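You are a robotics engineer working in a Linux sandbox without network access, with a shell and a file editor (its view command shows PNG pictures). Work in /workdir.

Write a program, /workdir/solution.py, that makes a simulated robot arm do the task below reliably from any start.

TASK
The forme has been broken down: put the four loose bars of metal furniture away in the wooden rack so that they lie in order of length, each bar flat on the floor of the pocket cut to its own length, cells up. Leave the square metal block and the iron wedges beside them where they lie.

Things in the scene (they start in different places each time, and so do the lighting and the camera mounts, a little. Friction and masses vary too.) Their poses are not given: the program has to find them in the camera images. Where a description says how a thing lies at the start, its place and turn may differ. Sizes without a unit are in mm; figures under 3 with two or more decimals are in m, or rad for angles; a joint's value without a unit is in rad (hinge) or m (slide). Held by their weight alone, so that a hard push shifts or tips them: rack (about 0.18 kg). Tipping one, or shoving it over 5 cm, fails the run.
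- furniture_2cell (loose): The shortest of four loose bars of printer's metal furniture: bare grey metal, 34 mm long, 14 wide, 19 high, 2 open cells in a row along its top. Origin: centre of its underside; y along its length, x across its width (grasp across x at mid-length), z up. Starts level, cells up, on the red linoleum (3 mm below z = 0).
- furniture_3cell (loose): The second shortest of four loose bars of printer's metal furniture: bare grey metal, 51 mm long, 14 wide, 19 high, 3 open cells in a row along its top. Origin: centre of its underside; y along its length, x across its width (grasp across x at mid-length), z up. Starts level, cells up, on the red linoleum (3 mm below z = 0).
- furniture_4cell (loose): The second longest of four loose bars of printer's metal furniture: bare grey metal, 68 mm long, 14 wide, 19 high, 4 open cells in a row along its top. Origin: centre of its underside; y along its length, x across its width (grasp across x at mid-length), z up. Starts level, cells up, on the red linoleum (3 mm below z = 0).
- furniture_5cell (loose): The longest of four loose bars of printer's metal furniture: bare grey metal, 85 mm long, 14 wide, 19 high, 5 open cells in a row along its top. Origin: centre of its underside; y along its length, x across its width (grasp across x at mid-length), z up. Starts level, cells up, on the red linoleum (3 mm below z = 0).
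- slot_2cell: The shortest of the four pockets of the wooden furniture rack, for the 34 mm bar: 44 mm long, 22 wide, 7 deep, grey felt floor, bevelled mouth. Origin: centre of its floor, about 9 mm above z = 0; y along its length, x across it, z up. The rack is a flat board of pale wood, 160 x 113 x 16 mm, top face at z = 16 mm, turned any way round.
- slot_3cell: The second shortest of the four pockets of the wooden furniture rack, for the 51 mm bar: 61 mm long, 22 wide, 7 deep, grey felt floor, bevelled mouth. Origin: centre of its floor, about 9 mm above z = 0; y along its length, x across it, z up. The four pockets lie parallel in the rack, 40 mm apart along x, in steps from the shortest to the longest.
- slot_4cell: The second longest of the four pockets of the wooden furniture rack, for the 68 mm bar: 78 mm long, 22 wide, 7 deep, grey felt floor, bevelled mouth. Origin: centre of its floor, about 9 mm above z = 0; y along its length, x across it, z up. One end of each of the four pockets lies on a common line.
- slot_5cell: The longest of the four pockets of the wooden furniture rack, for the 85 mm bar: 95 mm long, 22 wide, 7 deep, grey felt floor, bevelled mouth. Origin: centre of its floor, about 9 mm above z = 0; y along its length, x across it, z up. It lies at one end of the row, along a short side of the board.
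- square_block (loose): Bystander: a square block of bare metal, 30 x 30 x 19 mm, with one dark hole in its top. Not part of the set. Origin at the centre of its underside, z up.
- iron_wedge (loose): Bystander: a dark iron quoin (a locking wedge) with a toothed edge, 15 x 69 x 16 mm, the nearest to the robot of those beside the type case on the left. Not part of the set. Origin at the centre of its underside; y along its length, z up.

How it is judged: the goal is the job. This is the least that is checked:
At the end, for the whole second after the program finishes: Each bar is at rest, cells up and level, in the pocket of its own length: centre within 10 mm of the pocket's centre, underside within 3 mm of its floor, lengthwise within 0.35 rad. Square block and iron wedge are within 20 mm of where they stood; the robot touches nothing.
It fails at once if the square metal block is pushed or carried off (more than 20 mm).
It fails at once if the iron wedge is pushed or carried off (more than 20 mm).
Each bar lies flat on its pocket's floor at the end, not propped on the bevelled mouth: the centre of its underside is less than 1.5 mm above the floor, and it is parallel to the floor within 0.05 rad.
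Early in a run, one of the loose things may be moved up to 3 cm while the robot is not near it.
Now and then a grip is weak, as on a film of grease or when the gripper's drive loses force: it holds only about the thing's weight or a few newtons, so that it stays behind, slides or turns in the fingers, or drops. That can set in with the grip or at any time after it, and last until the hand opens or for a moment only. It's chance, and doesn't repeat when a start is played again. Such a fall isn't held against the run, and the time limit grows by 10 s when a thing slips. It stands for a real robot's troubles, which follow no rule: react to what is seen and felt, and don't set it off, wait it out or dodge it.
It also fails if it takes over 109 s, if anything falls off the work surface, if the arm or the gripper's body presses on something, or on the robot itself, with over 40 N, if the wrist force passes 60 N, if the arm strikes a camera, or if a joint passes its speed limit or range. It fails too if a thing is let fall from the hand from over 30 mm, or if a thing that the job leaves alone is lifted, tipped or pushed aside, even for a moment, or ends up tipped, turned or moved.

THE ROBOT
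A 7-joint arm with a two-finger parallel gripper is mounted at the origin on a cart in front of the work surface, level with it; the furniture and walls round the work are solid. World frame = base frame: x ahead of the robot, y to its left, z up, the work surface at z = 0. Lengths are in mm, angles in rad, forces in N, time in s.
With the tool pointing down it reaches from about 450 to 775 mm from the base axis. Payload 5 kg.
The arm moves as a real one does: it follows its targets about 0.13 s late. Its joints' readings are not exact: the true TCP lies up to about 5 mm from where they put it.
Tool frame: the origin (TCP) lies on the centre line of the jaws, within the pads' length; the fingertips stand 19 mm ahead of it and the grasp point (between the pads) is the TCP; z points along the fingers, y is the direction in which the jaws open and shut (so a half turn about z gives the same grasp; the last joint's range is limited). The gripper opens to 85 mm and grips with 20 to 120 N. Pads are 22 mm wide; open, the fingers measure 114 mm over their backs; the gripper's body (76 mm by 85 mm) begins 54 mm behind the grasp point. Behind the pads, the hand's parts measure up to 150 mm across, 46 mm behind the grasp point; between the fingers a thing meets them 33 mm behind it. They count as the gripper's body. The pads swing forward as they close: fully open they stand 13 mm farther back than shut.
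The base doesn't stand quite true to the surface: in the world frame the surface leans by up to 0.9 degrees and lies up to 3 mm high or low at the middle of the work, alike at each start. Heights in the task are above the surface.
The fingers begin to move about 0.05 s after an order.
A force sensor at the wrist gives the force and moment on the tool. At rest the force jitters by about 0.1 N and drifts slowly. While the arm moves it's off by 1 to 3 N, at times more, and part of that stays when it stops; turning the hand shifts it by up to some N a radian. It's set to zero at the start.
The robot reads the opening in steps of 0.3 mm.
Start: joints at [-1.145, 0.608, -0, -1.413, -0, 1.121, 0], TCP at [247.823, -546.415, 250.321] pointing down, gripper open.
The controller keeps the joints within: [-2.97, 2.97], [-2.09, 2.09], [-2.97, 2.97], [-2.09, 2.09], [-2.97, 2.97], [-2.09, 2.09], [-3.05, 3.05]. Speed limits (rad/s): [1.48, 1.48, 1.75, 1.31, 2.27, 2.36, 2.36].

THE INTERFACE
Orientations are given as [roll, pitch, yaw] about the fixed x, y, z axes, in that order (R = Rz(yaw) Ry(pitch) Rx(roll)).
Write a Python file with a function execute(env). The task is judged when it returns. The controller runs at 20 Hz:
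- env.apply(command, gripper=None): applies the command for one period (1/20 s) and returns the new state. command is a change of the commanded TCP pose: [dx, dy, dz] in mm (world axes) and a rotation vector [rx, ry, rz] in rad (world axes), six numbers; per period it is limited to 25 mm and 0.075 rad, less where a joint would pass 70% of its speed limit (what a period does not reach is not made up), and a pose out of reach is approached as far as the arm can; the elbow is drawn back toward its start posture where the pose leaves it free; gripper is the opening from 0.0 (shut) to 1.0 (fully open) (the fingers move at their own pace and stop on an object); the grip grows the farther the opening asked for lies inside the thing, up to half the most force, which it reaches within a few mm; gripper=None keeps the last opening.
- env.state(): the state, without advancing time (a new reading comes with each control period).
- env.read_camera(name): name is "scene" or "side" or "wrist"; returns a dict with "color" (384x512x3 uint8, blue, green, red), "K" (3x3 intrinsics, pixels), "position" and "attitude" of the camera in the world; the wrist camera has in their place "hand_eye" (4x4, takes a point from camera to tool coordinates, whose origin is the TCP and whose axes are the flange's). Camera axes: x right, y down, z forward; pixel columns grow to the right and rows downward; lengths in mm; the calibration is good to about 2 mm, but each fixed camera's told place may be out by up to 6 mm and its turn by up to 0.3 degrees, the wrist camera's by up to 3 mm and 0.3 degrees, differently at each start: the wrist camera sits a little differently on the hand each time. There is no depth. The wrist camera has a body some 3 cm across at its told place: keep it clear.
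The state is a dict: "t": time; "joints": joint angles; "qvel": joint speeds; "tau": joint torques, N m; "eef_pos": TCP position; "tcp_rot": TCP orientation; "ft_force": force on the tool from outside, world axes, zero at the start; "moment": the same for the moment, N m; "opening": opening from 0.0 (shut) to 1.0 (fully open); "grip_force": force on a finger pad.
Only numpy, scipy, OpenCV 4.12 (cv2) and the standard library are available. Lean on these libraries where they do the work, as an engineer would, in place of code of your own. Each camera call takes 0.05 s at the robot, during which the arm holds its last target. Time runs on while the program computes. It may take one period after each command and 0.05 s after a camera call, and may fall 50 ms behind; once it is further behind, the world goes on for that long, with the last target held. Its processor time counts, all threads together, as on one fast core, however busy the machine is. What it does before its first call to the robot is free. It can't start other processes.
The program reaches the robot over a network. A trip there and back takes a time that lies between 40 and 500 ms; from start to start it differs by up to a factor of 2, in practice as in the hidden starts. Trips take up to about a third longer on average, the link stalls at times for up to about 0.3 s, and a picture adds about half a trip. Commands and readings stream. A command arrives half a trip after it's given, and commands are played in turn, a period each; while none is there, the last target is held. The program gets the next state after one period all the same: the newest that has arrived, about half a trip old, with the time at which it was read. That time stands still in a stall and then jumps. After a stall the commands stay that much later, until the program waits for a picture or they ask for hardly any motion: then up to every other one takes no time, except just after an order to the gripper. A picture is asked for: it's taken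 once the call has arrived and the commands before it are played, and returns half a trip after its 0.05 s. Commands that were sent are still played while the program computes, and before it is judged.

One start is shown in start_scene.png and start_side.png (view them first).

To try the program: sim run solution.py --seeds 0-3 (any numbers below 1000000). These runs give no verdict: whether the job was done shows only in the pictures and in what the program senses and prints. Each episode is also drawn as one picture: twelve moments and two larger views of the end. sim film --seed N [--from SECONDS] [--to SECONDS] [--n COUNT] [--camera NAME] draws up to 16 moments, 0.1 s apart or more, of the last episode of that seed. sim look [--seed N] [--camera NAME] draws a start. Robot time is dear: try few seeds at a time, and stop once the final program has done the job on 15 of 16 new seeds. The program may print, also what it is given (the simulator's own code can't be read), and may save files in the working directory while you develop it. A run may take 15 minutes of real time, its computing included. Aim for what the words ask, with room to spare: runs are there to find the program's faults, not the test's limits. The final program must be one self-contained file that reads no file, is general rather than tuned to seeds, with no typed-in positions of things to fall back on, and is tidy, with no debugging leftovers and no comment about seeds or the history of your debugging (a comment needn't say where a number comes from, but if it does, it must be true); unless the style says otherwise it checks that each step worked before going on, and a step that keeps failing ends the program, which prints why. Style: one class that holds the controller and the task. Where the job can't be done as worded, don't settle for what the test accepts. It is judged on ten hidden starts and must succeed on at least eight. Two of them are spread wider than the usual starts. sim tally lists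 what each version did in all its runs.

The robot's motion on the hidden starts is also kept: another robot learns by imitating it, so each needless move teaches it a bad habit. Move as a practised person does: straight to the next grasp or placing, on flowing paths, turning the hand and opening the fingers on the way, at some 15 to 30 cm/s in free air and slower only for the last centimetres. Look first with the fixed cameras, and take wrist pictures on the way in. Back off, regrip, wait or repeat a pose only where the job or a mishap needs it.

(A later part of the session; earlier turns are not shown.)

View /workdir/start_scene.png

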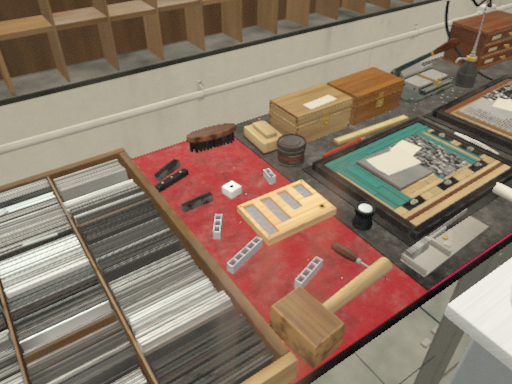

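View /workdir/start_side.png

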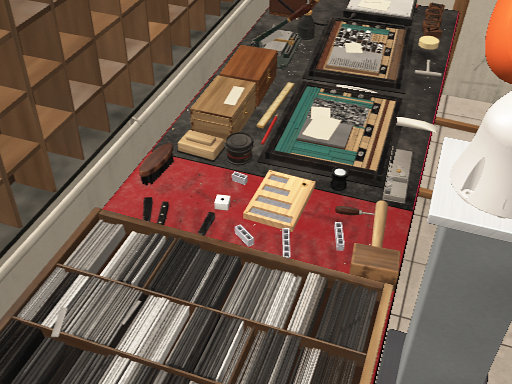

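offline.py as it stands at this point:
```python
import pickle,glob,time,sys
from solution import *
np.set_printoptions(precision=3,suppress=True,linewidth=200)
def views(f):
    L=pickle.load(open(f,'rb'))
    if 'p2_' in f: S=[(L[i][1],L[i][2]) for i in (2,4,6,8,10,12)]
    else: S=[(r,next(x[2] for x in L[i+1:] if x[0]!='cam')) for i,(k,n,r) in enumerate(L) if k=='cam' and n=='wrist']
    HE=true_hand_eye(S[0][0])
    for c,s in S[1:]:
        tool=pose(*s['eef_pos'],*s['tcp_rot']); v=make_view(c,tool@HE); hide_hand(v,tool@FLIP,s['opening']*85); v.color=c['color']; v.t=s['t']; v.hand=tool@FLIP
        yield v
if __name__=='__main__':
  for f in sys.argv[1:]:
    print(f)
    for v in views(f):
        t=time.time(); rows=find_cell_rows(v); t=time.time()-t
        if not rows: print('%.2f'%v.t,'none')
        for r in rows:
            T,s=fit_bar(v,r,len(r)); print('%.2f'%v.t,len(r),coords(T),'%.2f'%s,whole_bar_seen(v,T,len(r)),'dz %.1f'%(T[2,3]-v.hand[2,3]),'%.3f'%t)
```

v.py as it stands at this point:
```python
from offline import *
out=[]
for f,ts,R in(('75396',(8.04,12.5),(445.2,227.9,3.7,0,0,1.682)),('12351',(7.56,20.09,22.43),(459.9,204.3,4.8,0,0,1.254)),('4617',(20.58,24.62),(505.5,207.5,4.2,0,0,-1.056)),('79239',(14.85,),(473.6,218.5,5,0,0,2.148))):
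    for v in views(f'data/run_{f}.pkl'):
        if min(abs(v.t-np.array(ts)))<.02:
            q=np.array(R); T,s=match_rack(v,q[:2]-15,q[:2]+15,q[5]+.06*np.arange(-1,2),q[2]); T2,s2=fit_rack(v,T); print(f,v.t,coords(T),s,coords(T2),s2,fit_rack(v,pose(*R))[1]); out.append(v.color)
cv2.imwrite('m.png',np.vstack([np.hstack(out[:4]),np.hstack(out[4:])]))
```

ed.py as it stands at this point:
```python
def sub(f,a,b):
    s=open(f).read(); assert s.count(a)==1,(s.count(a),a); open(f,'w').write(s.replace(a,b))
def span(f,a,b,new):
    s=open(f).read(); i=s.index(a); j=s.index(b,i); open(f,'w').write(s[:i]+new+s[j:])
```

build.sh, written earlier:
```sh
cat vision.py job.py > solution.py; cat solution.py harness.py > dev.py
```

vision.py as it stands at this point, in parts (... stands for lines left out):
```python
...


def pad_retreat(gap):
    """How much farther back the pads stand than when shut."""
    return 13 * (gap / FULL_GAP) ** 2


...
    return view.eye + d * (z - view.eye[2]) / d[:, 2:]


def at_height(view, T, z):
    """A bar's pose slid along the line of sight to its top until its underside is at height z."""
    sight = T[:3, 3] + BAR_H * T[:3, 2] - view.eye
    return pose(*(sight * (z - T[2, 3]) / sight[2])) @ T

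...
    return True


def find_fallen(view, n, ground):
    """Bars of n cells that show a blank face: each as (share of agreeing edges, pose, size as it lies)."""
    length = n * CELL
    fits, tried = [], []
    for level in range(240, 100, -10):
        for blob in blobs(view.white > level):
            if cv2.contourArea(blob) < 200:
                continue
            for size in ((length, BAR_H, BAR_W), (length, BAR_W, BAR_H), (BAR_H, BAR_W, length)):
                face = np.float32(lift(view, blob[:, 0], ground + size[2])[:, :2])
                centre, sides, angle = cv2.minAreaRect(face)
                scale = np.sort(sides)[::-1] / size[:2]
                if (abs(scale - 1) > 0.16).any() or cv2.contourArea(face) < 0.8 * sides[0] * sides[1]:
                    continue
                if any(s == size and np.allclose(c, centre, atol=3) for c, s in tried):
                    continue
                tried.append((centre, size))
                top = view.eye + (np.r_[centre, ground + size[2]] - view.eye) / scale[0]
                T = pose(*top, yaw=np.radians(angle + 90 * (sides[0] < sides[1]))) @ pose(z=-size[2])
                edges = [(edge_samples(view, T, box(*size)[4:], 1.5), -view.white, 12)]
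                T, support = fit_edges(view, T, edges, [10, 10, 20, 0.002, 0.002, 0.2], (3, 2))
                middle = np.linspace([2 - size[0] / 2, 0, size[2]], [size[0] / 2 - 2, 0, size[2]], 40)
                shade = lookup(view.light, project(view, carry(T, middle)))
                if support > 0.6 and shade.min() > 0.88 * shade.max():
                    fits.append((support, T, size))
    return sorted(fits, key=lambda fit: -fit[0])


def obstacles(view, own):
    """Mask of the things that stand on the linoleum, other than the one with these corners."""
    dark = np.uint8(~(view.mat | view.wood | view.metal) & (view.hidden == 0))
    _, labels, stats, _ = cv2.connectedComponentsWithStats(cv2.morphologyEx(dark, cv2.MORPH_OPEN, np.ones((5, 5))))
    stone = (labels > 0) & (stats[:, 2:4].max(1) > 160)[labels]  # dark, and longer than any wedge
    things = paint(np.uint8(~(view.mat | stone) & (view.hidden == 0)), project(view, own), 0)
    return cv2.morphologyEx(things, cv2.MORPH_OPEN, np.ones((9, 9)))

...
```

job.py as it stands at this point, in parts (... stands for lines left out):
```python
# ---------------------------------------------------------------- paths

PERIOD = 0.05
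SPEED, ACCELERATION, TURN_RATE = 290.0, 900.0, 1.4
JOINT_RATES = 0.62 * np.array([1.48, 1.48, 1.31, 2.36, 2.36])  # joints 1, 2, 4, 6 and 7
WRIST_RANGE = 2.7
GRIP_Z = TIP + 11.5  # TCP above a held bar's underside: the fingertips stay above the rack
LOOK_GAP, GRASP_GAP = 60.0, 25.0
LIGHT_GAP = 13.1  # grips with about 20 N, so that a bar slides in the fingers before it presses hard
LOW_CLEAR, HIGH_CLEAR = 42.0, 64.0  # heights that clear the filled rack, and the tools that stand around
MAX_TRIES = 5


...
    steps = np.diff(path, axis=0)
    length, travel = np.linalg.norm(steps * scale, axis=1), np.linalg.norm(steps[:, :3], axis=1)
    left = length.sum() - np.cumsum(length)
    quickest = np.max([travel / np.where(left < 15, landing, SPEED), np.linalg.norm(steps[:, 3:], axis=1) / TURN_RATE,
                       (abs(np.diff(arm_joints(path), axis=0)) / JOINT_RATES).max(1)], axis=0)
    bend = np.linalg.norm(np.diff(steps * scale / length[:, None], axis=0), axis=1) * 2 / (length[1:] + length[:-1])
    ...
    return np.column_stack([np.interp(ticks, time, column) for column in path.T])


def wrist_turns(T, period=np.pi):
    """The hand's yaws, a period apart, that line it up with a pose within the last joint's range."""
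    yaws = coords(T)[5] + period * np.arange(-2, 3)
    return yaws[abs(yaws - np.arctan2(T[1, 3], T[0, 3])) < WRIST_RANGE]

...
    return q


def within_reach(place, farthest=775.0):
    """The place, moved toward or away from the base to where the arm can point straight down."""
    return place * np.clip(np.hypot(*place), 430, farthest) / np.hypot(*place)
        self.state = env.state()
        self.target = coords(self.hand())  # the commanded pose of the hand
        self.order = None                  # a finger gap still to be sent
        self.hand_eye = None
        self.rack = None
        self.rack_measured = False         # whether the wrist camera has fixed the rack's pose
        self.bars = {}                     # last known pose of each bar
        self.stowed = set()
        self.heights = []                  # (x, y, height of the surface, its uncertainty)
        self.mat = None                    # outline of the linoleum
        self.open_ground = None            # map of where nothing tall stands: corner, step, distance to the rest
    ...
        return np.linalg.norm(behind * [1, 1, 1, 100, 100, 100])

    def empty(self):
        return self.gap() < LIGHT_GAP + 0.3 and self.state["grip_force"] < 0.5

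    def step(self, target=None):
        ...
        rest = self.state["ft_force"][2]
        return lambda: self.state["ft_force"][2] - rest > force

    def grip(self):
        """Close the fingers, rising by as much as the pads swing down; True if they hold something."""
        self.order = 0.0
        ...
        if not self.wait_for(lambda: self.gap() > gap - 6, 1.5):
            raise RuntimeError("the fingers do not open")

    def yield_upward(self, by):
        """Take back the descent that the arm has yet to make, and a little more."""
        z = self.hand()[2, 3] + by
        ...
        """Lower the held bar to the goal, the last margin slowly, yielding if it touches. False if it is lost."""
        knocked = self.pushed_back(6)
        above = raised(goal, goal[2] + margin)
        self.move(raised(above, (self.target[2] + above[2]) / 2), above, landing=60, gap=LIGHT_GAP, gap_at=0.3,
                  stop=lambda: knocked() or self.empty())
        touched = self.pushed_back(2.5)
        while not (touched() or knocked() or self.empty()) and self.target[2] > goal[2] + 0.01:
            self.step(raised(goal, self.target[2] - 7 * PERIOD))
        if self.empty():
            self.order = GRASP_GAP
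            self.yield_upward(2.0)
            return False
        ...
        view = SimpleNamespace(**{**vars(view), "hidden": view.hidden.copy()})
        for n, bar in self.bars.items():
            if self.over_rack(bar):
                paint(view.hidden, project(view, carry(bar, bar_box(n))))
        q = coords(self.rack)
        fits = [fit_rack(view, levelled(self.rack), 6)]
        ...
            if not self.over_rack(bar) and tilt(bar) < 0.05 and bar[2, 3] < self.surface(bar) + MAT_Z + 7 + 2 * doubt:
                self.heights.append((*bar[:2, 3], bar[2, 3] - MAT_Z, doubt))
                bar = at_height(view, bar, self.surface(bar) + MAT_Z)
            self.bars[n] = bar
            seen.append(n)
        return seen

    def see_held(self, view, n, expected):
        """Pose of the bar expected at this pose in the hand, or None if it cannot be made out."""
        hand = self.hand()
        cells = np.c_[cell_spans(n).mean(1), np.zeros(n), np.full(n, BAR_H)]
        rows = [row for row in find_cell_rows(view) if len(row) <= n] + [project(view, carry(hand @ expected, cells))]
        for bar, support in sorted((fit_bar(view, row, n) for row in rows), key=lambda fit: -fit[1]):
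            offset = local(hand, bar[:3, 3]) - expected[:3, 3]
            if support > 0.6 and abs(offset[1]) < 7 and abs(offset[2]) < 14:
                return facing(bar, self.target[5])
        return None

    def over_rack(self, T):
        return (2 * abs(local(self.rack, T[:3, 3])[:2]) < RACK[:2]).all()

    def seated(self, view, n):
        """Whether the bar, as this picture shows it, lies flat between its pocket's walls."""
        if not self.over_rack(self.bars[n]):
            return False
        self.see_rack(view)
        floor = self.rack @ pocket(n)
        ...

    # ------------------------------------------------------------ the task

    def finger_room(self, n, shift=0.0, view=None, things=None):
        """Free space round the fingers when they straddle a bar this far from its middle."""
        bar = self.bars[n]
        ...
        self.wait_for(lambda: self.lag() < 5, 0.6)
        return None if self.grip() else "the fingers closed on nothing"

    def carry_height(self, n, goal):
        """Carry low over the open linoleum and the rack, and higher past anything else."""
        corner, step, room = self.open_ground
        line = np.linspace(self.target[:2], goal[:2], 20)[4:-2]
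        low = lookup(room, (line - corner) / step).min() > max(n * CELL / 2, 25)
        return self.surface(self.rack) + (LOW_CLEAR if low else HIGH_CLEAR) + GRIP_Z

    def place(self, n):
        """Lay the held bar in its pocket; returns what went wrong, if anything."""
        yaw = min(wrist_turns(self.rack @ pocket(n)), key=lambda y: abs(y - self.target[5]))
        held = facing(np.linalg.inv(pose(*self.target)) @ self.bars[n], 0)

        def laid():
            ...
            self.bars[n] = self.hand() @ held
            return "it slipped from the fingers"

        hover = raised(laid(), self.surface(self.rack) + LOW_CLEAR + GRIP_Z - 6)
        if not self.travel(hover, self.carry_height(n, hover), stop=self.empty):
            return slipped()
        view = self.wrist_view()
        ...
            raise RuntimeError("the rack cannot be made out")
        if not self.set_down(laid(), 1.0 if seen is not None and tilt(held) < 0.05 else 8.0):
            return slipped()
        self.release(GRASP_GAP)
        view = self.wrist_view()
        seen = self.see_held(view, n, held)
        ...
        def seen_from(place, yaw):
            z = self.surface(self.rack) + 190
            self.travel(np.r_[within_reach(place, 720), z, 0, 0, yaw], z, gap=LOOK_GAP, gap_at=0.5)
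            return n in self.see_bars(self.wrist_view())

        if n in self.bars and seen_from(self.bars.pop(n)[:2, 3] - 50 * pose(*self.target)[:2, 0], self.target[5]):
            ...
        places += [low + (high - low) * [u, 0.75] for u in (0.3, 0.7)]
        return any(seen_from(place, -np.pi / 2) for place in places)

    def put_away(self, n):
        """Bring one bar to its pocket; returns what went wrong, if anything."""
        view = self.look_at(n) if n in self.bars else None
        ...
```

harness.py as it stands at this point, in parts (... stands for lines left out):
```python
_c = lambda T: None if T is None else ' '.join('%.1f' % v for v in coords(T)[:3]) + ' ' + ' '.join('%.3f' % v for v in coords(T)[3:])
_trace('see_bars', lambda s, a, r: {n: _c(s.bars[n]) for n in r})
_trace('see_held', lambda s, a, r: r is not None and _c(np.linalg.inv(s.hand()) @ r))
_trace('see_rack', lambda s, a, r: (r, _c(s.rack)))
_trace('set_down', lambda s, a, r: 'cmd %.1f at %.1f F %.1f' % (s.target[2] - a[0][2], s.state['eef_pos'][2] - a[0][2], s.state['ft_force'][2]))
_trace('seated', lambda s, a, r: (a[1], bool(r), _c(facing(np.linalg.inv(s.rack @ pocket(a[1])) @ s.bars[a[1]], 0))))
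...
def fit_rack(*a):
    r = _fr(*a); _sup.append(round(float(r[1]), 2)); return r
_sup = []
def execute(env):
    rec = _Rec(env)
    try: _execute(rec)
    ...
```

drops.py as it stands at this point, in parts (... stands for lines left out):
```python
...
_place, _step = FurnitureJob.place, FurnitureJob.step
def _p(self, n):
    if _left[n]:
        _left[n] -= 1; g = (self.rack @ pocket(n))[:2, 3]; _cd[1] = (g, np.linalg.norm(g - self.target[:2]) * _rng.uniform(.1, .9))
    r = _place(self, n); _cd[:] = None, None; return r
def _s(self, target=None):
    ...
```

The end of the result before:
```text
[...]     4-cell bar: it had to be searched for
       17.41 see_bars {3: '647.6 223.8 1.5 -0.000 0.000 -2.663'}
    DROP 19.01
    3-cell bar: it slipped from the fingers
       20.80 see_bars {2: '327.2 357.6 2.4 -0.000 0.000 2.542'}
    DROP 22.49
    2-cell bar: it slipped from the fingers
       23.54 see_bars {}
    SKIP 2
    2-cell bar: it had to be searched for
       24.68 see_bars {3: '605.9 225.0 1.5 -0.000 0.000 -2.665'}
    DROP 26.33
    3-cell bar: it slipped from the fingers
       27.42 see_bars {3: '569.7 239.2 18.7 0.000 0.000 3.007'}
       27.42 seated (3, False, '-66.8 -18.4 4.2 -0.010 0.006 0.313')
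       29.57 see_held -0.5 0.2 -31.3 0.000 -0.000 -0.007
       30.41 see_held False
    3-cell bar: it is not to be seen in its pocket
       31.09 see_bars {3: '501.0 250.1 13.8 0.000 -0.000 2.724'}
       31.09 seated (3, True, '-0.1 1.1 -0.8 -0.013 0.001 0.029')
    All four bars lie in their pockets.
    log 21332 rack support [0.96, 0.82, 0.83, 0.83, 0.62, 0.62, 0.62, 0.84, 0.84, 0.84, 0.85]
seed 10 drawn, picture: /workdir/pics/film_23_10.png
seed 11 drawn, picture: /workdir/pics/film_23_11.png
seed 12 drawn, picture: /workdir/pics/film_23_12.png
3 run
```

```bash
cd /workdir; mkdir -p drop; cp data/run_82252.pkl data/run_7728.pkl data/run_21332.pkl drop/; cat > v.py <<'E'
from offline import *
out=[]
for f,ts in(('82252',{12.10:5,26.22:2,29.19:4,30.12:2}),('7728',{9.87:5,16.88:4,24.56:3,28.92:2}),('21332',{7.53:5,15.32:4,23.54:2,30.41:3})):
    for v in views(f'drop/run_{f}.pkl'):
        for t,n in ts.items():
          if abs(v.t-t)<.02:
            im=v.color.copy(); cv2.putText(im,f'{t} n={n}',(5,20),0,.7,(0,255,255),2); out.append(im)
            print(f,t,n,[(len(r),round(fit_bar(v,r,len(r))[1],2)) for r in find_cell_rows(v)],[(round(a,2),coords(b)[[0,1,2,5]],c) for a,b,c in find_fallen(v,n,10)])
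cv2.imwrite('m.png',np.vstack([np.hstack(out[i:i+4]) for i in(0,4,8)]))
E
python3 v.py
```

View /workdir/m.png

```text
82252 12.1 5 [(3, np.float64(0.96)), (2, np.float64(1.0)), (2, np.float64(0.94))] []
82252 26.22 2 [(4, np.float64(0.98)), (3, np.float64(0.96)), (2, np.float64(0.87))] []
82252 29.19 4 [(2, np.float64(0.98))] [(np.float64(0.97), array([459.109, 240.853,  21.262,   2.296]), (68.0, 19.0, 14.0))]
82252 30.12 2 [(3, np.float64(0.98)), (2, np.float64(0.85))] [(np.float64(0.88), array([602.274, 350.851, -24.809,   1.102]), (34.0, 14.0, 19.0))]
7728 9.87 5 [] []
7728 16.88 4 [] [(np.float64(0.79), array([465.547, 215.639,  19.476,   1.762]), (68.0, 19.0, 14.0)), (np.float64(0.7), array([464.192, 212.322,   5.717,   1.762]), (68.0, 14.0, 19.0))]
7728 24.56 3 [(2, np.float64(1.0)), (2, np.float64(0.48))] [(np.float64(1.0), array([484.572, 236.8  ,  21.676,   1.895]), (51.0, 19.0, 14.0))]
7728 28.92 2 [(4, np.float64(0.73))] [(np.float64(0.92), array([542.782, 257.37 ,  22.533,   1.646]), (34.0, 19.0, 14.0))]
21332 7.53 5 [] [(np.float64(1.0), array([463.013, 207.037,  20.165,   3.008]), (85.0, 19.0, 14.0))]
21332 15.32 4 [] []
21332 23.54 2 [] [(np.float64(1.0), array([452.36 , 289.857,  -0.375,   2.638]), (34.0, 19.0, 14.0))]
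21332 30.41 3 [(3, np.float64(0.99))] [(np.float64(0.99), array([485.649, 207.42 ,  19.457,   3.002]), (51.0, 19.0, 14.0))]
```

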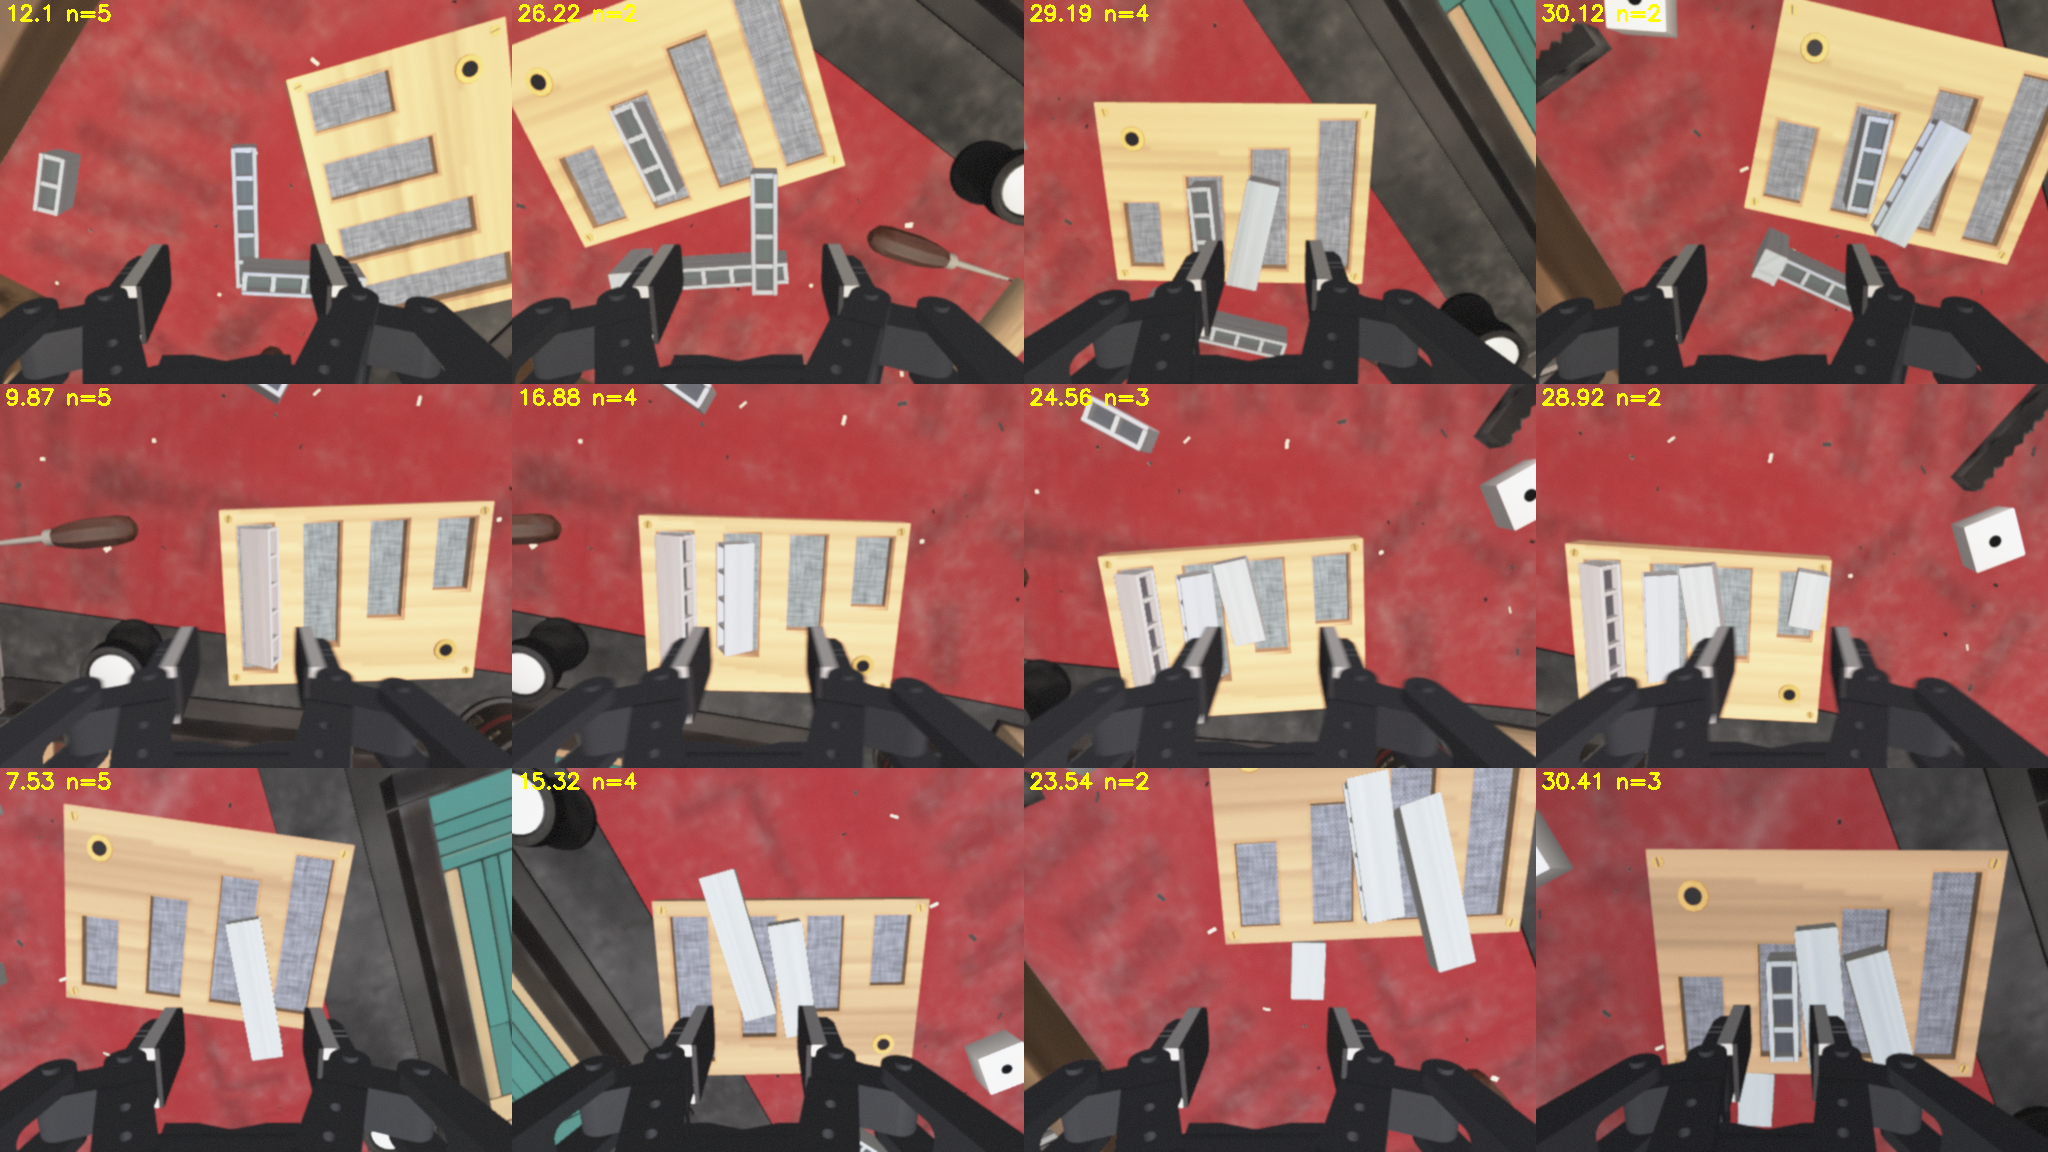

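```bash
cd /workdir; python3 - <<'E'
from ed import *
f='vision.py'
sub(f,"    return 13 * (gap / FULL_GAP) ** 2","    return 56.7 - np.sqrt(57 ** 2 - (gap / 2 - 6) ** 2)")
sub(f,'than when shut."""','than when shut, as they swing on their links."""')
sub(f,"def at_height(view, T, z):","def at_height(view, T, z, height=BAR_H):")
sub(f,"T[:3, 3] + BAR_H * T[:3, 2]","T[:3, 3] + height * T[:3, 2]")
span(f,"def find_fallen","def obstacles",'''def find_fallen(view, n, ground):
    """Fits (pose, size as it lies) of a bar with a blank face up: on its side, its back or its end. Best first."""
    length = n * CELL
    white = cv2.morphologyEx(view.white, cv2.MORPH_OPEN, np.ones((5, 5)))
    fits, tried = [], []
    for blob in (b for level in range(240, 100, -10) for b in blobs(white > level) if cv2.contourArea(b) > 200):
        for size in ((length, BAR_H, BAR_W), (length, BAR_W, BAR_H), (BAR_H, BAR_W, length)):
            face = np.float32(lift(view, blob[:, 0], ground + size[2])[:, :2])
            centre, sides, angle = cv2.minAreaRect(face)
            scale = np.sort(sides)[::-1] / size[:2]
            if ((abs(scale - 1) > [0.15, 0.3]).any() or cv2.contourArea(face) < 0.75 * sides[0] * sides[1]
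                    or any(s == size and np.allclose(c, centre, atol=1.5) for c, s in tried)):
                continue
            tried.append((centre, size))
            top = view.eye + (np.r_[centre, ground + size[2]] - view.eye) / scale[0]
            T = pose(*top, yaw=np.radians(angle + 90 * (sides[0] < sides[1]))) @ pose(z=-size[2])
            edges = [(edge_samples(view, T, box(*size)[4:], 1.5), -view.white, 10)]
            T, support = fit_edges(view, T, edges, [10, 10, 20, 0.002, 0.002, 0.2], (3, 2))
            middle = np.linspace([3 - size[0] / 2, 0, size[2]], [size[0] / 2 - 3, 0, size[2]], 40)
            shade = lookup(view.light, project(view, carry(T, middle)))
            if support > (0.4 if size[0] == length else 0.8) and shade.min() > 0.9 * shade.max():
                fits.append((support * size[0], T, size))
    return [fit[1:] for fit in sorted(fits, key=lambda fit: -fit[0])]


def shows_cells(view, T, size):
    """Whether the upright face at the +x end of a box is patterned with cells rather than blank."""
    along, across = np.meshgrid(np.linspace(0.15, 0.85, 60), [0.3, 0.5, 0.7])
    y, z = (along, across) if size[1] > size[2] else (across, along)
    shade = lookup(view.light, project(view, carry(T, np.stack([np.full_like(y, 0.5), y - 0.5, z], -1) * size)))
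    return (shade - cv2.blur(shade, (31, 1))).std(1).max() > 5


''')
f='job.py'
sub(f,"SPEED, ACCELERATION, TURN_RATE = 290.0, 900.0, 1.4","SPEED, ACCELERATION = 290.0, 900.0\nTURN_RATES = np.array([0.7, 0.7, 1.4])  # roll, pitch and yaw")
sub(f,"np.linalg.norm(steps[:, 3:], axis=1) / TURN_RATE,","(abs(steps[:, 3:]) / TURN_RATES).sum(1),")
span(f,"GRIP_Z = ","LOW_CLEAR, HIGH",'''GRIP_DEPTH = 7.5  # of the fingertips below a bar's top: they stay above the rack when it lies in its pocket
LOOK_GAP = 60.0  # the fingers leave the wrist camera a clear view
PLAY = 11.0  # how much wider than a bar the fingers open to take it or let it go
LIGHT_SQUEEZE = 0.9  # grips with about 20 N, so that a bar slides in the fingers before it presses hard
''')
sub(f,"MAX_TRIES = 5","MAX_TRIES = 7")
sub(f,"def wrist_turns(T, period=np.pi):","def wrist_turns(T):")
sub(f,"a period apart, ","half a turn apart, "); sub(f,"period * np.arange(-2, 3)","np.pi * np.arange(-2, 3)")
sub(f,"def within_reach(",'''def endwise(T, size):
    """A box's pose and size, named a quarter turn round, so that the jaws close on its ends."""
    return T @ pose(yaw=np.pi / 2), (size[1], size[0], size[2])


def within_reach(''')
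sub(f,"        self.stowed = set()\n","        self.fallen = {}                   # size, as it lies, of each bar whose cells are not up\n        self.stowed = set()\n")
sub(f,"        self.hand_eye = None\n","        self.width = BAR_W                 # of the thing last gripped\n        self.hand_eye = None\n")
sub(f,"self.gap() < LIGHT_GAP + 0.3 and","self.gap() < self.width - 0.5 and")
span(f,"    def grip(self)","    def yield_upward",'''    def grip(self, width):
        """Close the fingers, rising by as much as the pads swing down; True if they hold something."""
        self.wait_for(lambda: self.lag() < 5, 0.6)
        self.order, self.width = 0.0, width
        self.step(raised(self.target, self.target[2] + 0.5))
        self.wait_for(lambda: self.state["grip_force"] > 5 or self.gap() < width - 4, 0.6)
        return not self.empty()

    def release(self):
        self.order = min(self.width + PLAY, FULL_GAP)
        if not self.wait_for(lambda: self.gap() > self.width + 5, 1.5):
            raise RuntimeError("the fingers do not open")

''')
sub(f,"gap=LIGHT_GAP, gap_at=0.3,\n                  stop","\n                  gap=self.width - LIGHT_SQUEEZE, gap_at=0.3, stop")
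sub(f,"landing=60, \n","landing=60,\n")
sub(f,"self.order = GRASP_GAP","self.order = self.width + PLAY")
sub(f,"            self.bars[n] = bar\n            seen.append(n)\n        return seen\n",'''            self.bars[n] = bar
            self.fallen.pop(n, None)
            seen.append(n)
        return seen

    def see_fallen(self, view, n):
        """Update a bar that a wrist picture shows with a blank face up; False if there is none."""
        for bar, size in find_fallen(view, n, self.surface(view.camera) + FLOOR_Z):
            ground = self.surface(bar) + MAT_Z
            if -12 < bar[2, 3] - ground < 42:
                on_mat = not self.over_rack(bar) and bar[2, 3] < ground + 12
                self.bars[n], self.fallen[n] = at_height(view, bar, ground, size[2]) if on_mat else bar, size
                return True
        return False

    def see(self, view, n):
        return n in self.see_bars(view) or self.see_fallen(view, n)

    def size(self, n):
        return self.fallen.get(n, (n * CELL, BAR_W, BAR_H))
''')
sub(f,"paint(view.hidden, project(view, carry(bar, bar_box(n))))","paint(view.hidden, project(view, carry(bar, box(*self.size(n)))))")
sub(f,"        if not self.over_rack(self.bars[n]):\n            return False","        if n in self.fallen or not self.over_rack(self.bars[n]):\n            return False")
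span(f,"    def finger_room","    def carry_height",'''    def finger_room(self, n, grasp, width, view=None, things=None):
        """Free space round the fingers when they straddle a bar at this pose; negative if they lack it."""
        across = np.arange(3.0, 27.0) + width / 2
        grid = np.stack(np.meshgrid(np.arange(-16, 17, 2.0), np.r_[-across, across], [0.0]), -1).reshape(-1, 3)
        points = carry(grasp, grid)
        taken = np.zeros(len(grid), bool)
        for m, other in self.bars.items():
            if m != n and other[2, 3] + self.size(m)[2] > grasp[2, 3] + 4:
                taken |= (2 * abs(local(other, points)[:, :2]) < self.size(m)[:2]).all(1)
        if not self.over_rack(grasp) and grasp[2, 3] < self.surface(grasp) + FLOOR_Z:
            taken |= (2 * abs(local(self.rack, points)[:, :2]) < RACK[:2]).all(1)
            if view is not None:
                taken |= np.all([lookup(things, project(view, points + [0, 0, z])) for z in (1, 12)], axis=0)
        outside = abs(grid[taken, :2]) - [PAD_W / 2, (width + PLAY) / 2 + FINGER_T]
        return outside.max(1).min(initial=2.5)

    def best_grasp(self, n, view, T, size):
        """The place along a bar, as near its middle as may be, that has room for the fingers; and that room."""
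        things = obstacles(view, carry(T, box(*size)))
        grasps = [(s, T @ pose(s)) for s in np.linspace(-1, 1, 17) * max(0.3 * size[0], 7)]
        rooms = [self.finger_room(n, grasp, size[1], view, things) for _, grasp in grasps]
        best = np.argmax([room - 0.1 * abs(s) for room, (s, _) in zip(rooms, grasps)])
        return grasps[best][1], rooms[best]

    def next_bar(self):
        """The longest bar that has room for the fingers beside it."""
        left = [n for n in BARS if n not in self.stowed]
        return max(left, key=lambda n: (n in self.bars, n in self.bars and self.finger_room(n, self.bars[n], BAR_W) > 0, n))

    def hover(self, T, size, yaw):
        """Come in above a bar, and take a wrist picture."""
        z = self.surface(T) + HIGH_CLEAR + TIP + RACK[2] * self.over_rack(T) + max(0, size[2] - BAR_H)
        self.travel(np.r_[within_reach(T[:2, 3]), z, 0, 0, yaw], z, gap=np.clip(size[1] + 2 * PLAY, LOOK_GAP, FULL_GAP),
                    gap_at=0.5)
        return self.wrist_view()

    def nearest_yaw(self, T):
        return min(wrist_turns(T), key=lambda yaw: abs(yaw - self.target[5]))

    def look_at(self, n):
        """Line up above a bar the way round that needs least turning; returns the picture that shows it, or None."""
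        ends = wrist_turns(self.rack @ pocket(n))
        for _ in range(3):
            yaw = min(wrist_turns(self.bars[n]), key=lambda y: abs(y - self.target[5]) + 0.9 * abs(ends - y).min())
            view = self.hover(self.bars[n], self.size(n), yaw)
            if not self.see(view, n):
                return None
            offset = unwound(facing(self.bars[n], yaw), yaw) - self.target
            if np.hypot(*offset[:2]) < 50 and abs(offset[5]) < 0.6:
                break
        return view

    def take(self, grasp, size, room=2.0, pitch=0.0):
        """Grip a bar at this pose on its underside; returns what went wrong, if anything."""
        yaw = self.nearest_yaw(grasp)
        # A tilted pad reaches down as far as its lower corner may.
        tip = 2.0 + PAD_W / 2 * np.sin(abs(pitch)) if pitch else max(size[2] - GRIP_DEPTH, 8.0)
        goal = unwound(facing(grasp, yaw) @ pose(z=tip, pitch=pitch) @ pose(z=TIP - pad_retreat(size[1])), yaw)
        gap = size[1] + np.clip(PLAY + 2 * (room - 2), 5, PLAY)
        if not self.move(raised(goal, goal[2] + 30), goal, landing=70 if room > 0 else 35, gap=gap,
                         stop=self.pushed_back(8)):
            self.yield_upward(3.0)
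            return "the fingers met something on the way down"
        return None if self.grip(size[1]) else "the fingers closed on nothing"

''')
sub(f,"(LOW_CLEAR if low else HIGH_CLEAR) + GRIP_Z","(LOW_CLEAR if low else HIGH_CLEAR)")
sub(f,'"""Carry low over the open linoleum and the rack, and higher past anything else."""','"""Height for a bar\'s underside: low over the open linoleum and the rack, higher past anything else."""')
sub(f,"        yaw = min(wrist_turns(self.rack @ pocket(n)), key=lambda y: abs(y - self.target[5]))\n","        yaw = self.nearest_yaw(self.rack @ pocket(n))\n")
sub(f,"LOW_CLEAR + GRIP_Z - 6)","LOW_CLEAR - 6 - held[2, 3])")
sub(f,"self.carry_height(n, hover), stop","self.carry_height(n, hover) - held[2, 3], stop")
sub(f,"        self.release(GRASP_GAP)","        self.release()")
sub(f,"            return n in self.see_bars(self.wrist_view())","            return self.see(self.wrist_view(), n)")
span(f,"    def put_away","def execute",'''    def clear_place(self, n):
        """The roomiest place on the linoleum, with x across the arm so that the hand can tilt either way."""
        corner, step, chart = self.open_ground
        bare = np.max([from_above(view, np.uint8(view.mat), corner, MAT_Z, step, chart.shape[::-1])
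                       for view in map(self.fixed_view, ("scene", "side"))], axis=0)
        if not self.over_rack(self.bars[n]):
            paint(bare, (carry(self.bars[n], box(*np.add(self.size(n), 16)))[:, :2] - corner) / step)
        room = step * cv2.distanceTransform(cv2.morphologyEx(bare, cv2.MORPH_CLOSE, np.ones((2, 2))), cv2.DIST_L2, 5)
        places = corner + step * np.indices(bare.shape)[::-1].reshape(2, -1).T
        room = room.ravel() * (abs(np.hypot(*places.T) - 585) < 105)
        if room.max() < 35:
            raise RuntimeError(f"there is no clear place to lay the {n}-cell bar down")
        x, y = places[room.argmax()]
        return pose(x, y, self.surface(pose(x, y)) + MAT_Z, yaw=np.arctan2(y, x) + np.pi / 2)

    def lay_on_mat(self, n, place, pitch=0.0):
        """Bring the held bar down on a place with the hand at this pitch; returns what went wrong, if anything."""
        held = np.linalg.inv(pose(*self.target)) @ self.bars[n]
        yaw = self.nearest_yaw(place)
        corners = carry(pose(pitch=pitch, yaw=yaw) @ held, box(*self.size(n)))
        goal = np.r_[place[:2, 3] - corners[:, :2].mean(0), place[2, 3] - corners[:, 2].min(), 0, pitch, yaw]
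        clear = LOW_CLEAR if np.linalg.norm((self.bars[n] - place)[:2, 3]) > 30 else 25
        z = max(goal[2], place[2, 3] + self.target[2] - self.bars[n][2, 3]) + clear
        arrived = self.travel(raised(goal, z), z, stop=self.empty) and self.set_down(goal, 3.0)
        self.bars[n] = pose(*carry(self.hand() @ held, box(*self.size(n))).mean(0)[:2], place[2, 3],
                            yaw=coords(pose(yaw=self.target[5]) @ held)[5])
        return None if arrived else "it slipped from the fingers"

    def let_go(self):
        """Open the fingers and draw them back along their length."""
        self.release()
        self.move(unwound(pose(*self.target) @ pose(z=25), self.target[5]))

    def move_aside(self, n, view, place):
        """Take a bar by its sides, or else by its ends, and lay it along a place's x axis."""
        size = self.size(n)
        grasp, room = self.best_grasp(n, view, self.bars[n], size)
        if room < NO_ROOM and size[0] + PLAY < FULL_GAP:
            T, size = endwise(self.bars[n], size)
            (grasp, room), place = self.best_grasp(n, view, T, size), endwise(place, size)[0]
            self.hover(grasp, size, self.nearest_yaw(grasp))
        trouble = self.take(grasp, size, room) or self.lay_on_mat(n, place)
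        self.release()
        return trouble

    def turn_over(self, n, place):
        """Give a fallen bar a quarter turn toward cells up; returns what went wrong, if anything.

        A bar that the jaws can span is rolled by its ends. The longest is stood on end, and laid down from there.
        """
        upended = self.size(n)[2] > BAR_H
        by_ends = not upended and n * CELL + PLAY < FULL_GAP

        def as_gripped():
            return endwise(self.bars[n], self.size(n)) if by_ends else (self.bars[n], self.size(n))

        yaw = self.nearest_yaw(as_gripped()[0])
        view = self.hover(*as_gripped(), yaw)
        if not self.see_fallen(view, n) or upended != (self.size(n)[2] > BAR_H):
            return "it does not lie as it was left"
        T, size = as_gripped()
        T = facing(T, yaw)
        sense = -1 if not (upended or by_ends) or shows_cells(view, T, size) else 1
        start, end = (0.0, 0.95) if upended else (-0.65, 0.65) if by_ends else (-0.62, np.pi / 2 - 0.62)
        trouble = self.take(T, size, pitch=sense * start) or self.lay_on_mat(n, place, sense * end)
        if trouble:
            return trouble
        if upended:
            # With its foot on the linoleum the bar pivots in the light grip as its head is lowered.
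            tip = carry(pose(*self.target), np.array([0, 0, -TIP]))
            self.move(np.r_[tip[:2], place[2, 3] + TIP + 10, 0, sense * 0.4, self.target[5]], landing=40,
                      stop=self.pushed_back(15))
        self.let_go()
        self.fallen[n] = (BAR_H, BAR_W, n * CELL)
        if upended or by_ends:
            del self.fallen[n]
        elif size[1] == BAR_H:
            self.bars[n] = endwise(self.bars[n], size)[0]
        return None

    def set_upright(self, n, view):
        """Bring a fallen bar to clear linoleum and turn its cells up; returns what went wrong, if anything."""
        place = self.clear_place(n)
        trouble = None
        if self.size(n)[2] <= BAR_H:
            trouble = self.move_aside(n, view, place @ pose(yaw=np.pi / 2 * (n * CELL + PLAY < FULL_GAP)))
        while n in self.fallen and not trouble:
            trouble = self.turn_over(n, place)
        return trouble

    def put_away(self, n):
        """One try at bringing a bar to its pocket; returns what stood in the way, if anything."""
        view = self.look_at(n) if n in self.bars else None
        if view is None:
            if not self.search(n):
                raise RuntimeError(f"the {n}-cell bar is nowhere to be seen")
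            return "it had to be searched for"
        if self.seated(view, n):
            self.stowed.add(n)
            return None
        if n in self.fallen:
            return self.set_upright(n, view) or "it had fallen over"
        grasp, room = self.best_grasp(n, view, self.bars[n], self.size(n))
        if room < NO_ROOM and self.next_bar() != n:
            return "another bar is in the way"
        if room < NO_ROOM and n * CELL + PLAY < FULL_GAP:
            return self.move_aside(n, view, self.clear_place(n)) or "there was no room for the fingers beside it"
        return self.take(grasp, self.size(n), room) or self.place(n)

    def run(self):
        self.survey()
        tries = dict.fromkeys(BARS, 0)
        trouble = None
        while len(self.stowed) < len(BARS):
            if trouble in (None, "another bar is in the way"):
                n = self.next_bar()
            trouble = self.put_away(n)
            if trouble:
                print(f"{n}-cell bar: {trouble}")
                tries[n] += 1
                if tries[n] == MAX_TRIES:
                    raise RuntimeError(f"{MAX_TRIES} tries at the {n}-cell bar have failed")
        self.move(raised(self.target, self.target[2] + 45))
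        print("All four bars lie in their pockets.")


''')
sub(f,"MAX_TRIES = 7","NO_ROOM = -8.5  # a lack of room that even the thin tips of nearly shut fingers cannot make up for\nMAX_TRIES = 7")
sub('harness.py',"_trace('see_rack'","_trace('see_fallen', lambda s, a, r: r and (a[1], _c(s.bars[a[1]]), s.fallen[a[1]]))\n_trace('clear_place', lambda s, a, r: _c(r))\n_trace('turn_over', lambda s, a, r: (r, round(s.lag())))\n_trace('best_grasp', lambda s, a, r: (round(local(a[2], r[0][:3, 3])[0]), float(r[1])))\n_trace('see_rack'")
E
sh build.sh; sed -i 's/\[(round(a,2),coords(b)\[\[0,1,2,5\]\],c) for a,b,c in/[(coords(b)[[0,1,2,5]],c) for b,c in/; s/v,n,10/v,n,13/' v.py; python3 v.py
cat > drop1.py <<'E'
exec(open_drops)
E
(cat dev.py; echo "_SEED,_DROPS=None,1"; sed 's/_rng.uniform(.1, .9))/0 + _rng.uniform(45, 75))/' drops.py) > exp.py; sim run exp.py --seeds 11-12 | grep -v "see_rack"
```

```text
82252 12.1 5 [(3, np.float64(0.96)), (2, np.float64(1.0)), (2, np.float64(0.94))] []
82252 26.22 2 [(4, np.float64(0.98)), (3, np.float64(0.96)), (2, np.float64(0.87))] []
82252 29.19 4 [(2, np.float64(0.98))] [(array([459.107, 240.854,  21.262,   2.297]), (68.0, 19.0, 14.0)), (array([457.011, 239.675,  15.048,   2.299]), (68.0, 14.0, 19.0))]
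82252 30.12 2 [(3, np.float64(0.98)), (2, np.float64(0.85))] [(array([602.036, 350.686, -24.178,   1.102]), (34.0, 14.0, 19.0)), (array([602.29 , 350.956, -20.039,   1.098]), (34.0, 19.0, 14.0)), (array([444.517, 337.349,  -8.217,   2.261]), (19.0, 14.0, 34.0))]
7728 9.87 5 [] [(array([428.821, 201.214,  11.421,   1.757]), (85.0, 19.0, 14.0))]
7728 16.88 4 [] [(array([461.925, 213.017,  15.983,   1.761]), (68.0, 19.0, 14.0)), (array([465.535, 215.524,  19.012,   1.762]), (68.0, 19.0, 14.0)), (array([464.176, 212.379,   6.055,   1.763]), (68.0, 14.0, 19.0)), (array([488.631, 154.408,  -4.915,   0.198]), (68.0, 14.0, 19.0))]
7728 24.56 3 [(2, np.float64(1.0)), (2, np.float64(0.48))] [(array([484.572, 236.795,  21.671,   1.895]), (51.0, 19.0, 14.0))]
7728 28.92 2 [(4, np.float64(0.73))] [(array([542.782, 257.37 ,  22.533,   1.646]), (34.0, 19.0, 14.0))]
21332 7.53 5 [] [(array([463.012, 207.037,  20.163,   3.008]), (85.0, 19.0, 14.0))]
21332 15.32 4 [] []
21332 23.54 2 [] [(array([452.355, 289.858,  -0.38 ,   2.638]), (34.0, 19.0, 14.0))]
21332 30.41 3 [(3, np.float64(0.99))] [(array([485.638, 207.419,  19.425,   3.002]), (51.0, 19.0, 14.0))]
seed 11: ran (94.41 s, 0.35 s of it while the program computed)
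  peaks (forces smoothed over 0.04 s; joint_speed as a share of its limit): {'wrist_N': 22.34, 'joint_speed': 0.63}
  printed:
       4.56 see_bars {5: '354.8 378.7 4.5 -0.000 0.001 -2.160'}
       4.56 best_grasp (0, 2.5)
    DROP 6.41
    5-cell bar: it slipped from the fingers
       7.51 see_bars {5: '411.6 235.7 22.4 -0.000 -0.000 -1.597', 2: '407.1 327.9 -2.0 0.000 -0.000 -0.373'}
       7.51 seated (5, False, '38.9 6.7 8.1 -0.006 -0.016 -0.212')
       7.51 best_grasp (0, 2.5)
       9.41 see_held -1.2 -0.2 -32.7 -0.000 0.001 -0.001
       10.01 set_down cmd 0.0 at 2.6 F -0.9
       10.36 see_held -1.6 -0.6 -31.6 -0.000 0.002 0.001
       10.36 seated (5, True, '-1.0 -0.5 1.4 -0.004 -0.008 0.005')
       11.95 see_bars {4: '615.0 246.9 0.6 -0.000 0.000 -1.144'}
       11.95 best_grasp (0, 2.5)
    DROP 13.76
    4-cell bar: it slipped from the fingers
       15.07 see_bars {4: '499.0 224.3 17.0 0.003 -0.129 -1.379'}
       15.07 seated (4, False, '4.3 -36.4 4.0 -0.008 0.117 0.002')
       15.07 best_grasp (0, 2.5)
       17.03 see_held 0.7 -0.2 -31.9 -0.000 -0.000 -0.003
       17.74 set_down cmd 0.0 at 2.6 F -1.0
       18.10 see_held 1.1 -0.2 -31.1 -0.000 0.000 0.004
       18.10 seated (4, True, '0.5 0.5 0.8 -0.007 -0.009 0.008')
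       20.04 see_bars {3: '533.1 407.1 1.1 0.000 0.000 -2.822'}
       20.04 best_grasp (0, 2.5)
    DROP 22.09
    3-cell bar: it slipped from the fingers
       23.27 see_bars {2: '406.9 327.0 1.4 -0.000 -0.000 -0.373'}
       23.27 see_fallen (3, '498.0 307.1 1.1 0.000 0.000 0.911', (51.0, 19.0, 14.0))
       23.27 clear_place 485.6 355.1 1.2 0.000 0.000 2.202
       23.27 best_grasp (0, 2.5)
       26.56 set_down cmd 0.0 at 1.1 F -0.4
       28.86 see_fallen (3, '483.3 357.2 1.2 -0.000 0.000 0.644', (51.0, 19.0, 14.0))
       33.67 set_down cmd 0.0 at 1.1 F -0.6
       34.21 turn_over (None, 14)
    3-cell bar: it had fallen over
       36.87 see_bars {2: '405.9 327.2 1.4 0.000 0.000 2.762'}
       36.87 see_fallen (3, '485.1 357.8 1.1 0.000 0.000 0.627', (51.0, 14.0, 19.0))
       36.87 clear_place 353.6 359.1 1.5 0.000 0.000 2.364
       36.87 best_grasp (0, 2.5)
       40.15 set_down cmd 0.0 at 1.6 F -0.9
       42.55 see_fallen (3, '352.8 359.2 1.5 0.000 0.000 0.784', (51.0, 14.0, 19.0))
       47.31 set_down cmd 2.3 at 1.7 F 11.5
       47.95 turn_over (None, 22)
    3-cell bar: it had fallen over
       50.80 see_bars {2: '406.1 326.2 1.3 0.000 -0.000 2.779'}
       50.80 see_fallen (3, '353.5 358.9 1.5 -0.000 0.000 0.813', (51.0, 19.0, 14.0))
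       50.80 clear_place 521.6 343.1 1.0 0.000 0.000 2.153
       50.80 best_grasp (0, 2.5)
       54.25 set_down cmd 0.0 at 2.6 F -0.6
       57.13 see_fallen (3, '521.2 343.7 1.0 0.000 0.000 0.581', (51.0, 19.0, 14.0))
       61.83 set_down cmd 1.9 at 1.3 F 8.6
       62.38 turn_over (None, 13)
    3-cell bar: it had fallen over
       65.36 see_bars {3: '522.4 342.1 1.0 0.000 -0.000 -2.541'}
       65.36 best_grasp (0, 2.5)
       68.06 see_held 0.5 -0.1 -31.1 -0.000 0.000 -0.001
       68.77 set_down cmd 0.0 at 2.5 F -1.0
       69.13 see_held 1.6 -0.3 -30.0 -0.000 0.001 0.003
       69.13 seated (3, True, '0.8 -0.2 1.2 -0.005 -0.007 0.008')
       70.69 see_bars {2: '406.1 327.5 1.3 -0.000 0.000 -0.357'}
       70.69 best_grasp (0, 2.5)
    DROP 72.53
    2-cell bar: it slipped from the fingers
       73.65 see_bars {4: '498.7 240.6 16.4 -0.000 -0.000 -1.366'}
       73.65 see_fallen (2, '518.4 313.7 1.0 -0.000 0.000 2.265', (34.0, 19.0, 14.0))
       74.50 see_bars {}
       74.50 see_fallen (2, '520.1 314.5 1.0 -0.000 -0.000 2.266', (34.0, 19.0, 14.0))
       74.50 clear_place 385.6 327.1 1.4 0.000 0.000 2.274
       74.50 best_grasp (0, 2.5)
       78.48 set_down cmd 0.0 at 1.6 F 0.0
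       80.94 see_fallen (2, '384.6 327.6 1.4 -0.000 0.000 0.711', (34.0, 19.0, 14.0))
       85.64 set_down cmd 0.0 at 1.3 F -0.2
       86.20 turn_over (None, 15)
    2-cell bar: it had fallen over
       88.87 see_bars {2: '384.0 329.6 1.6 0.000 0.000 -2.438'}
       88.87 best_grasp (0, 2.5)
       91.51 see_held 1.0 -0.2 -31.1 -0.000 0.000 0.002
       92.24 set_down cmd 0.0 at 2.3 F -0.6
       92.58 see_held 2.5 -0.3 -30.2 -0.000 0.001 0.015
       92.58 seated (2, True, '1.3 -0.9 1.5 -0.003 -0.002 0.016')
    All four bars lie in their pockets.
    log 7728 rack support [0.95, 0.94, 0.96, 0.97, 0.91, 0.95, 0.92, 0.91, 0.95, 0.79, 0.79, 0.79, 0.86]
seed 12: ran (50.08 s, 0.22 s of it while the program computed)
  peaks (forces smoothed over 0.04 s; joint_speed as a share of its limit): {'wrist_N': 10.21, 'joint_speed': 0.59}
  printed:
       4.64 see_bars {5: '433.9 368.3 2.1 -0.000 0.000 -2.940'}
       4.64 best_grasp (0, 2.5)
    DROP 6.49
    5-cell bar: it slipped from the fingers
       7.53 see_bars {5: '469.7 204.7 20.1 -0.000 -0.000 2.823'}
       7.53 seated (5, False, '25.2 -23.3 5.7 -0.018 0.004 0.117')
       7.53 best_grasp (0, 2.5)
       9.32 see_held 0.7 0.2 -31.6 0.000 0.000 -0.002
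       9.97 set_down cmd 0.0 at 2.3 F -1.0
       10.31 see_held 0.5 0.2 -30.8 0.000 0.000 -0.001
       10.31 seated (5, True, '-0.5 0.6 0.0 -0.006 0.001 -0.001')
       12.25 see_bars {4: '525.7 397.0 0.8 -0.000 0.000 1.272'}
       12.25 best_grasp (0, 2.5)
    DROP 14.30
    4-cell bar: it slipped from the fingers
       15.58 see_bars {5: '482.3 171.6 13.0 0.000 0.000 2.695', 4: '505.7 277.8 17.2 -0.000 0.000 2.208'}
       15.58 seated (4, False, '15.9 -65.3 4.3 -0.013 -0.006 -0.490')
       15.58 best_grasp (0, 2.5)
       17.62 see_held 0.2 0.2 -31.4 0.000 -0.000 -0.001
       18.32 set_down cmd 0.0 at 2.3 F -0.6
       18.65 see_held 0.5 0.1 -31.4 0.000 -0.001 -0.001
       18.65 seated (4, True, '-0.4 0.8 -1.0 -0.020 -0.000 0.006')
       20.14 see_bars {3: '647.8 223.8 0.4 -0.000 0.000 -2.643'}
       20.14 best_grasp (0, 2.5)
    DROP 21.89
    3-cell bar: it slipped from the fingers
       22.98 see_bars {3: '558.8 245.6 18.4 -0.000 0.000 3.004'}
       22.98 seated (3, False, '-53.3 -18.9 4.1 -0.008 -0.002 0.298')
       22.98 best_grasp (0, 2.5)
       24.92 see_held -0.7 0.2 -31.3 0.000 0.000 -0.004
       25.57 set_down cmd 0.0 at 2.3 F -0.7
       25.91 see_held -0.8 0.0 -31.6 0.000 0.000 0.000
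       25.91 seated (3, True, '1.0 0.5 -1.2 -0.019 0.001 -0.000')
       27.41 see_bars {2: '326.7 358.2 1.9 -0.000 0.000 2.542'}
       27.41 best_grasp (0, 2.5)
    DROP 29.21
    2-cell bar: it slipped from the fingers
       30.37 see_bars {4: '492.6 211.1 12.5 0.000 0.000 2.696', 3: '499.6 251.4 10.7 0.000 0.000 2.700'}
       30.37 see_fallen (2, '455.5 295.1 1.3 0.000 0.000 2.954', (34.0, 19.0, 14.0))
       30.37 clear_place 384.0 320.2 1.6 0.000 0.000 2.266
       30.37 best_grasp (3, 2.5)
       34.03 set_down cmd 0.0 at 2.1 F -0.3
       36.69 see_fallen (2, '384.1 321.1 1.6 -0.000 0.000 0.686', (34.0, 19.0, 14.0))
       41.35 set_down cmd 0.0 at 1.1 F 0.2
       41.90 turn_over (None, 12)
    2-cell bar: it had fallen over
       44.54 see_bars {2: '382.4 323.3 1.6 -0.000 -0.000 -2.452'}
       44.54 best_grasp (0, 2.5)
       47.03 see_held 0.9 0.1 -30.6 0.000 0.000 -0.006
       47.68 set_down cmd 0.0 at 7.2 F 0.0
       48.27 see_held 0.4 0.4 -32.6 0.000 0.000 -0.013
       48.27 seated (2, True, '-0.4 -0.4 -2.2 -0.006 -0.002 -0.015')
    All four bars lie in their pockets.
    log 21332 rack support [0.96, 0.98, 0.95, 1.0, 1.0, 0.99, 1.0, 0.96, 1.0, 0.99, 1.0, 0.97]
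seed 11 drawn, picture: /workdir/pics/film_25_11.png
seed 12 drawn, picture: /workdir/pics/film_25_12.png
2 run
```

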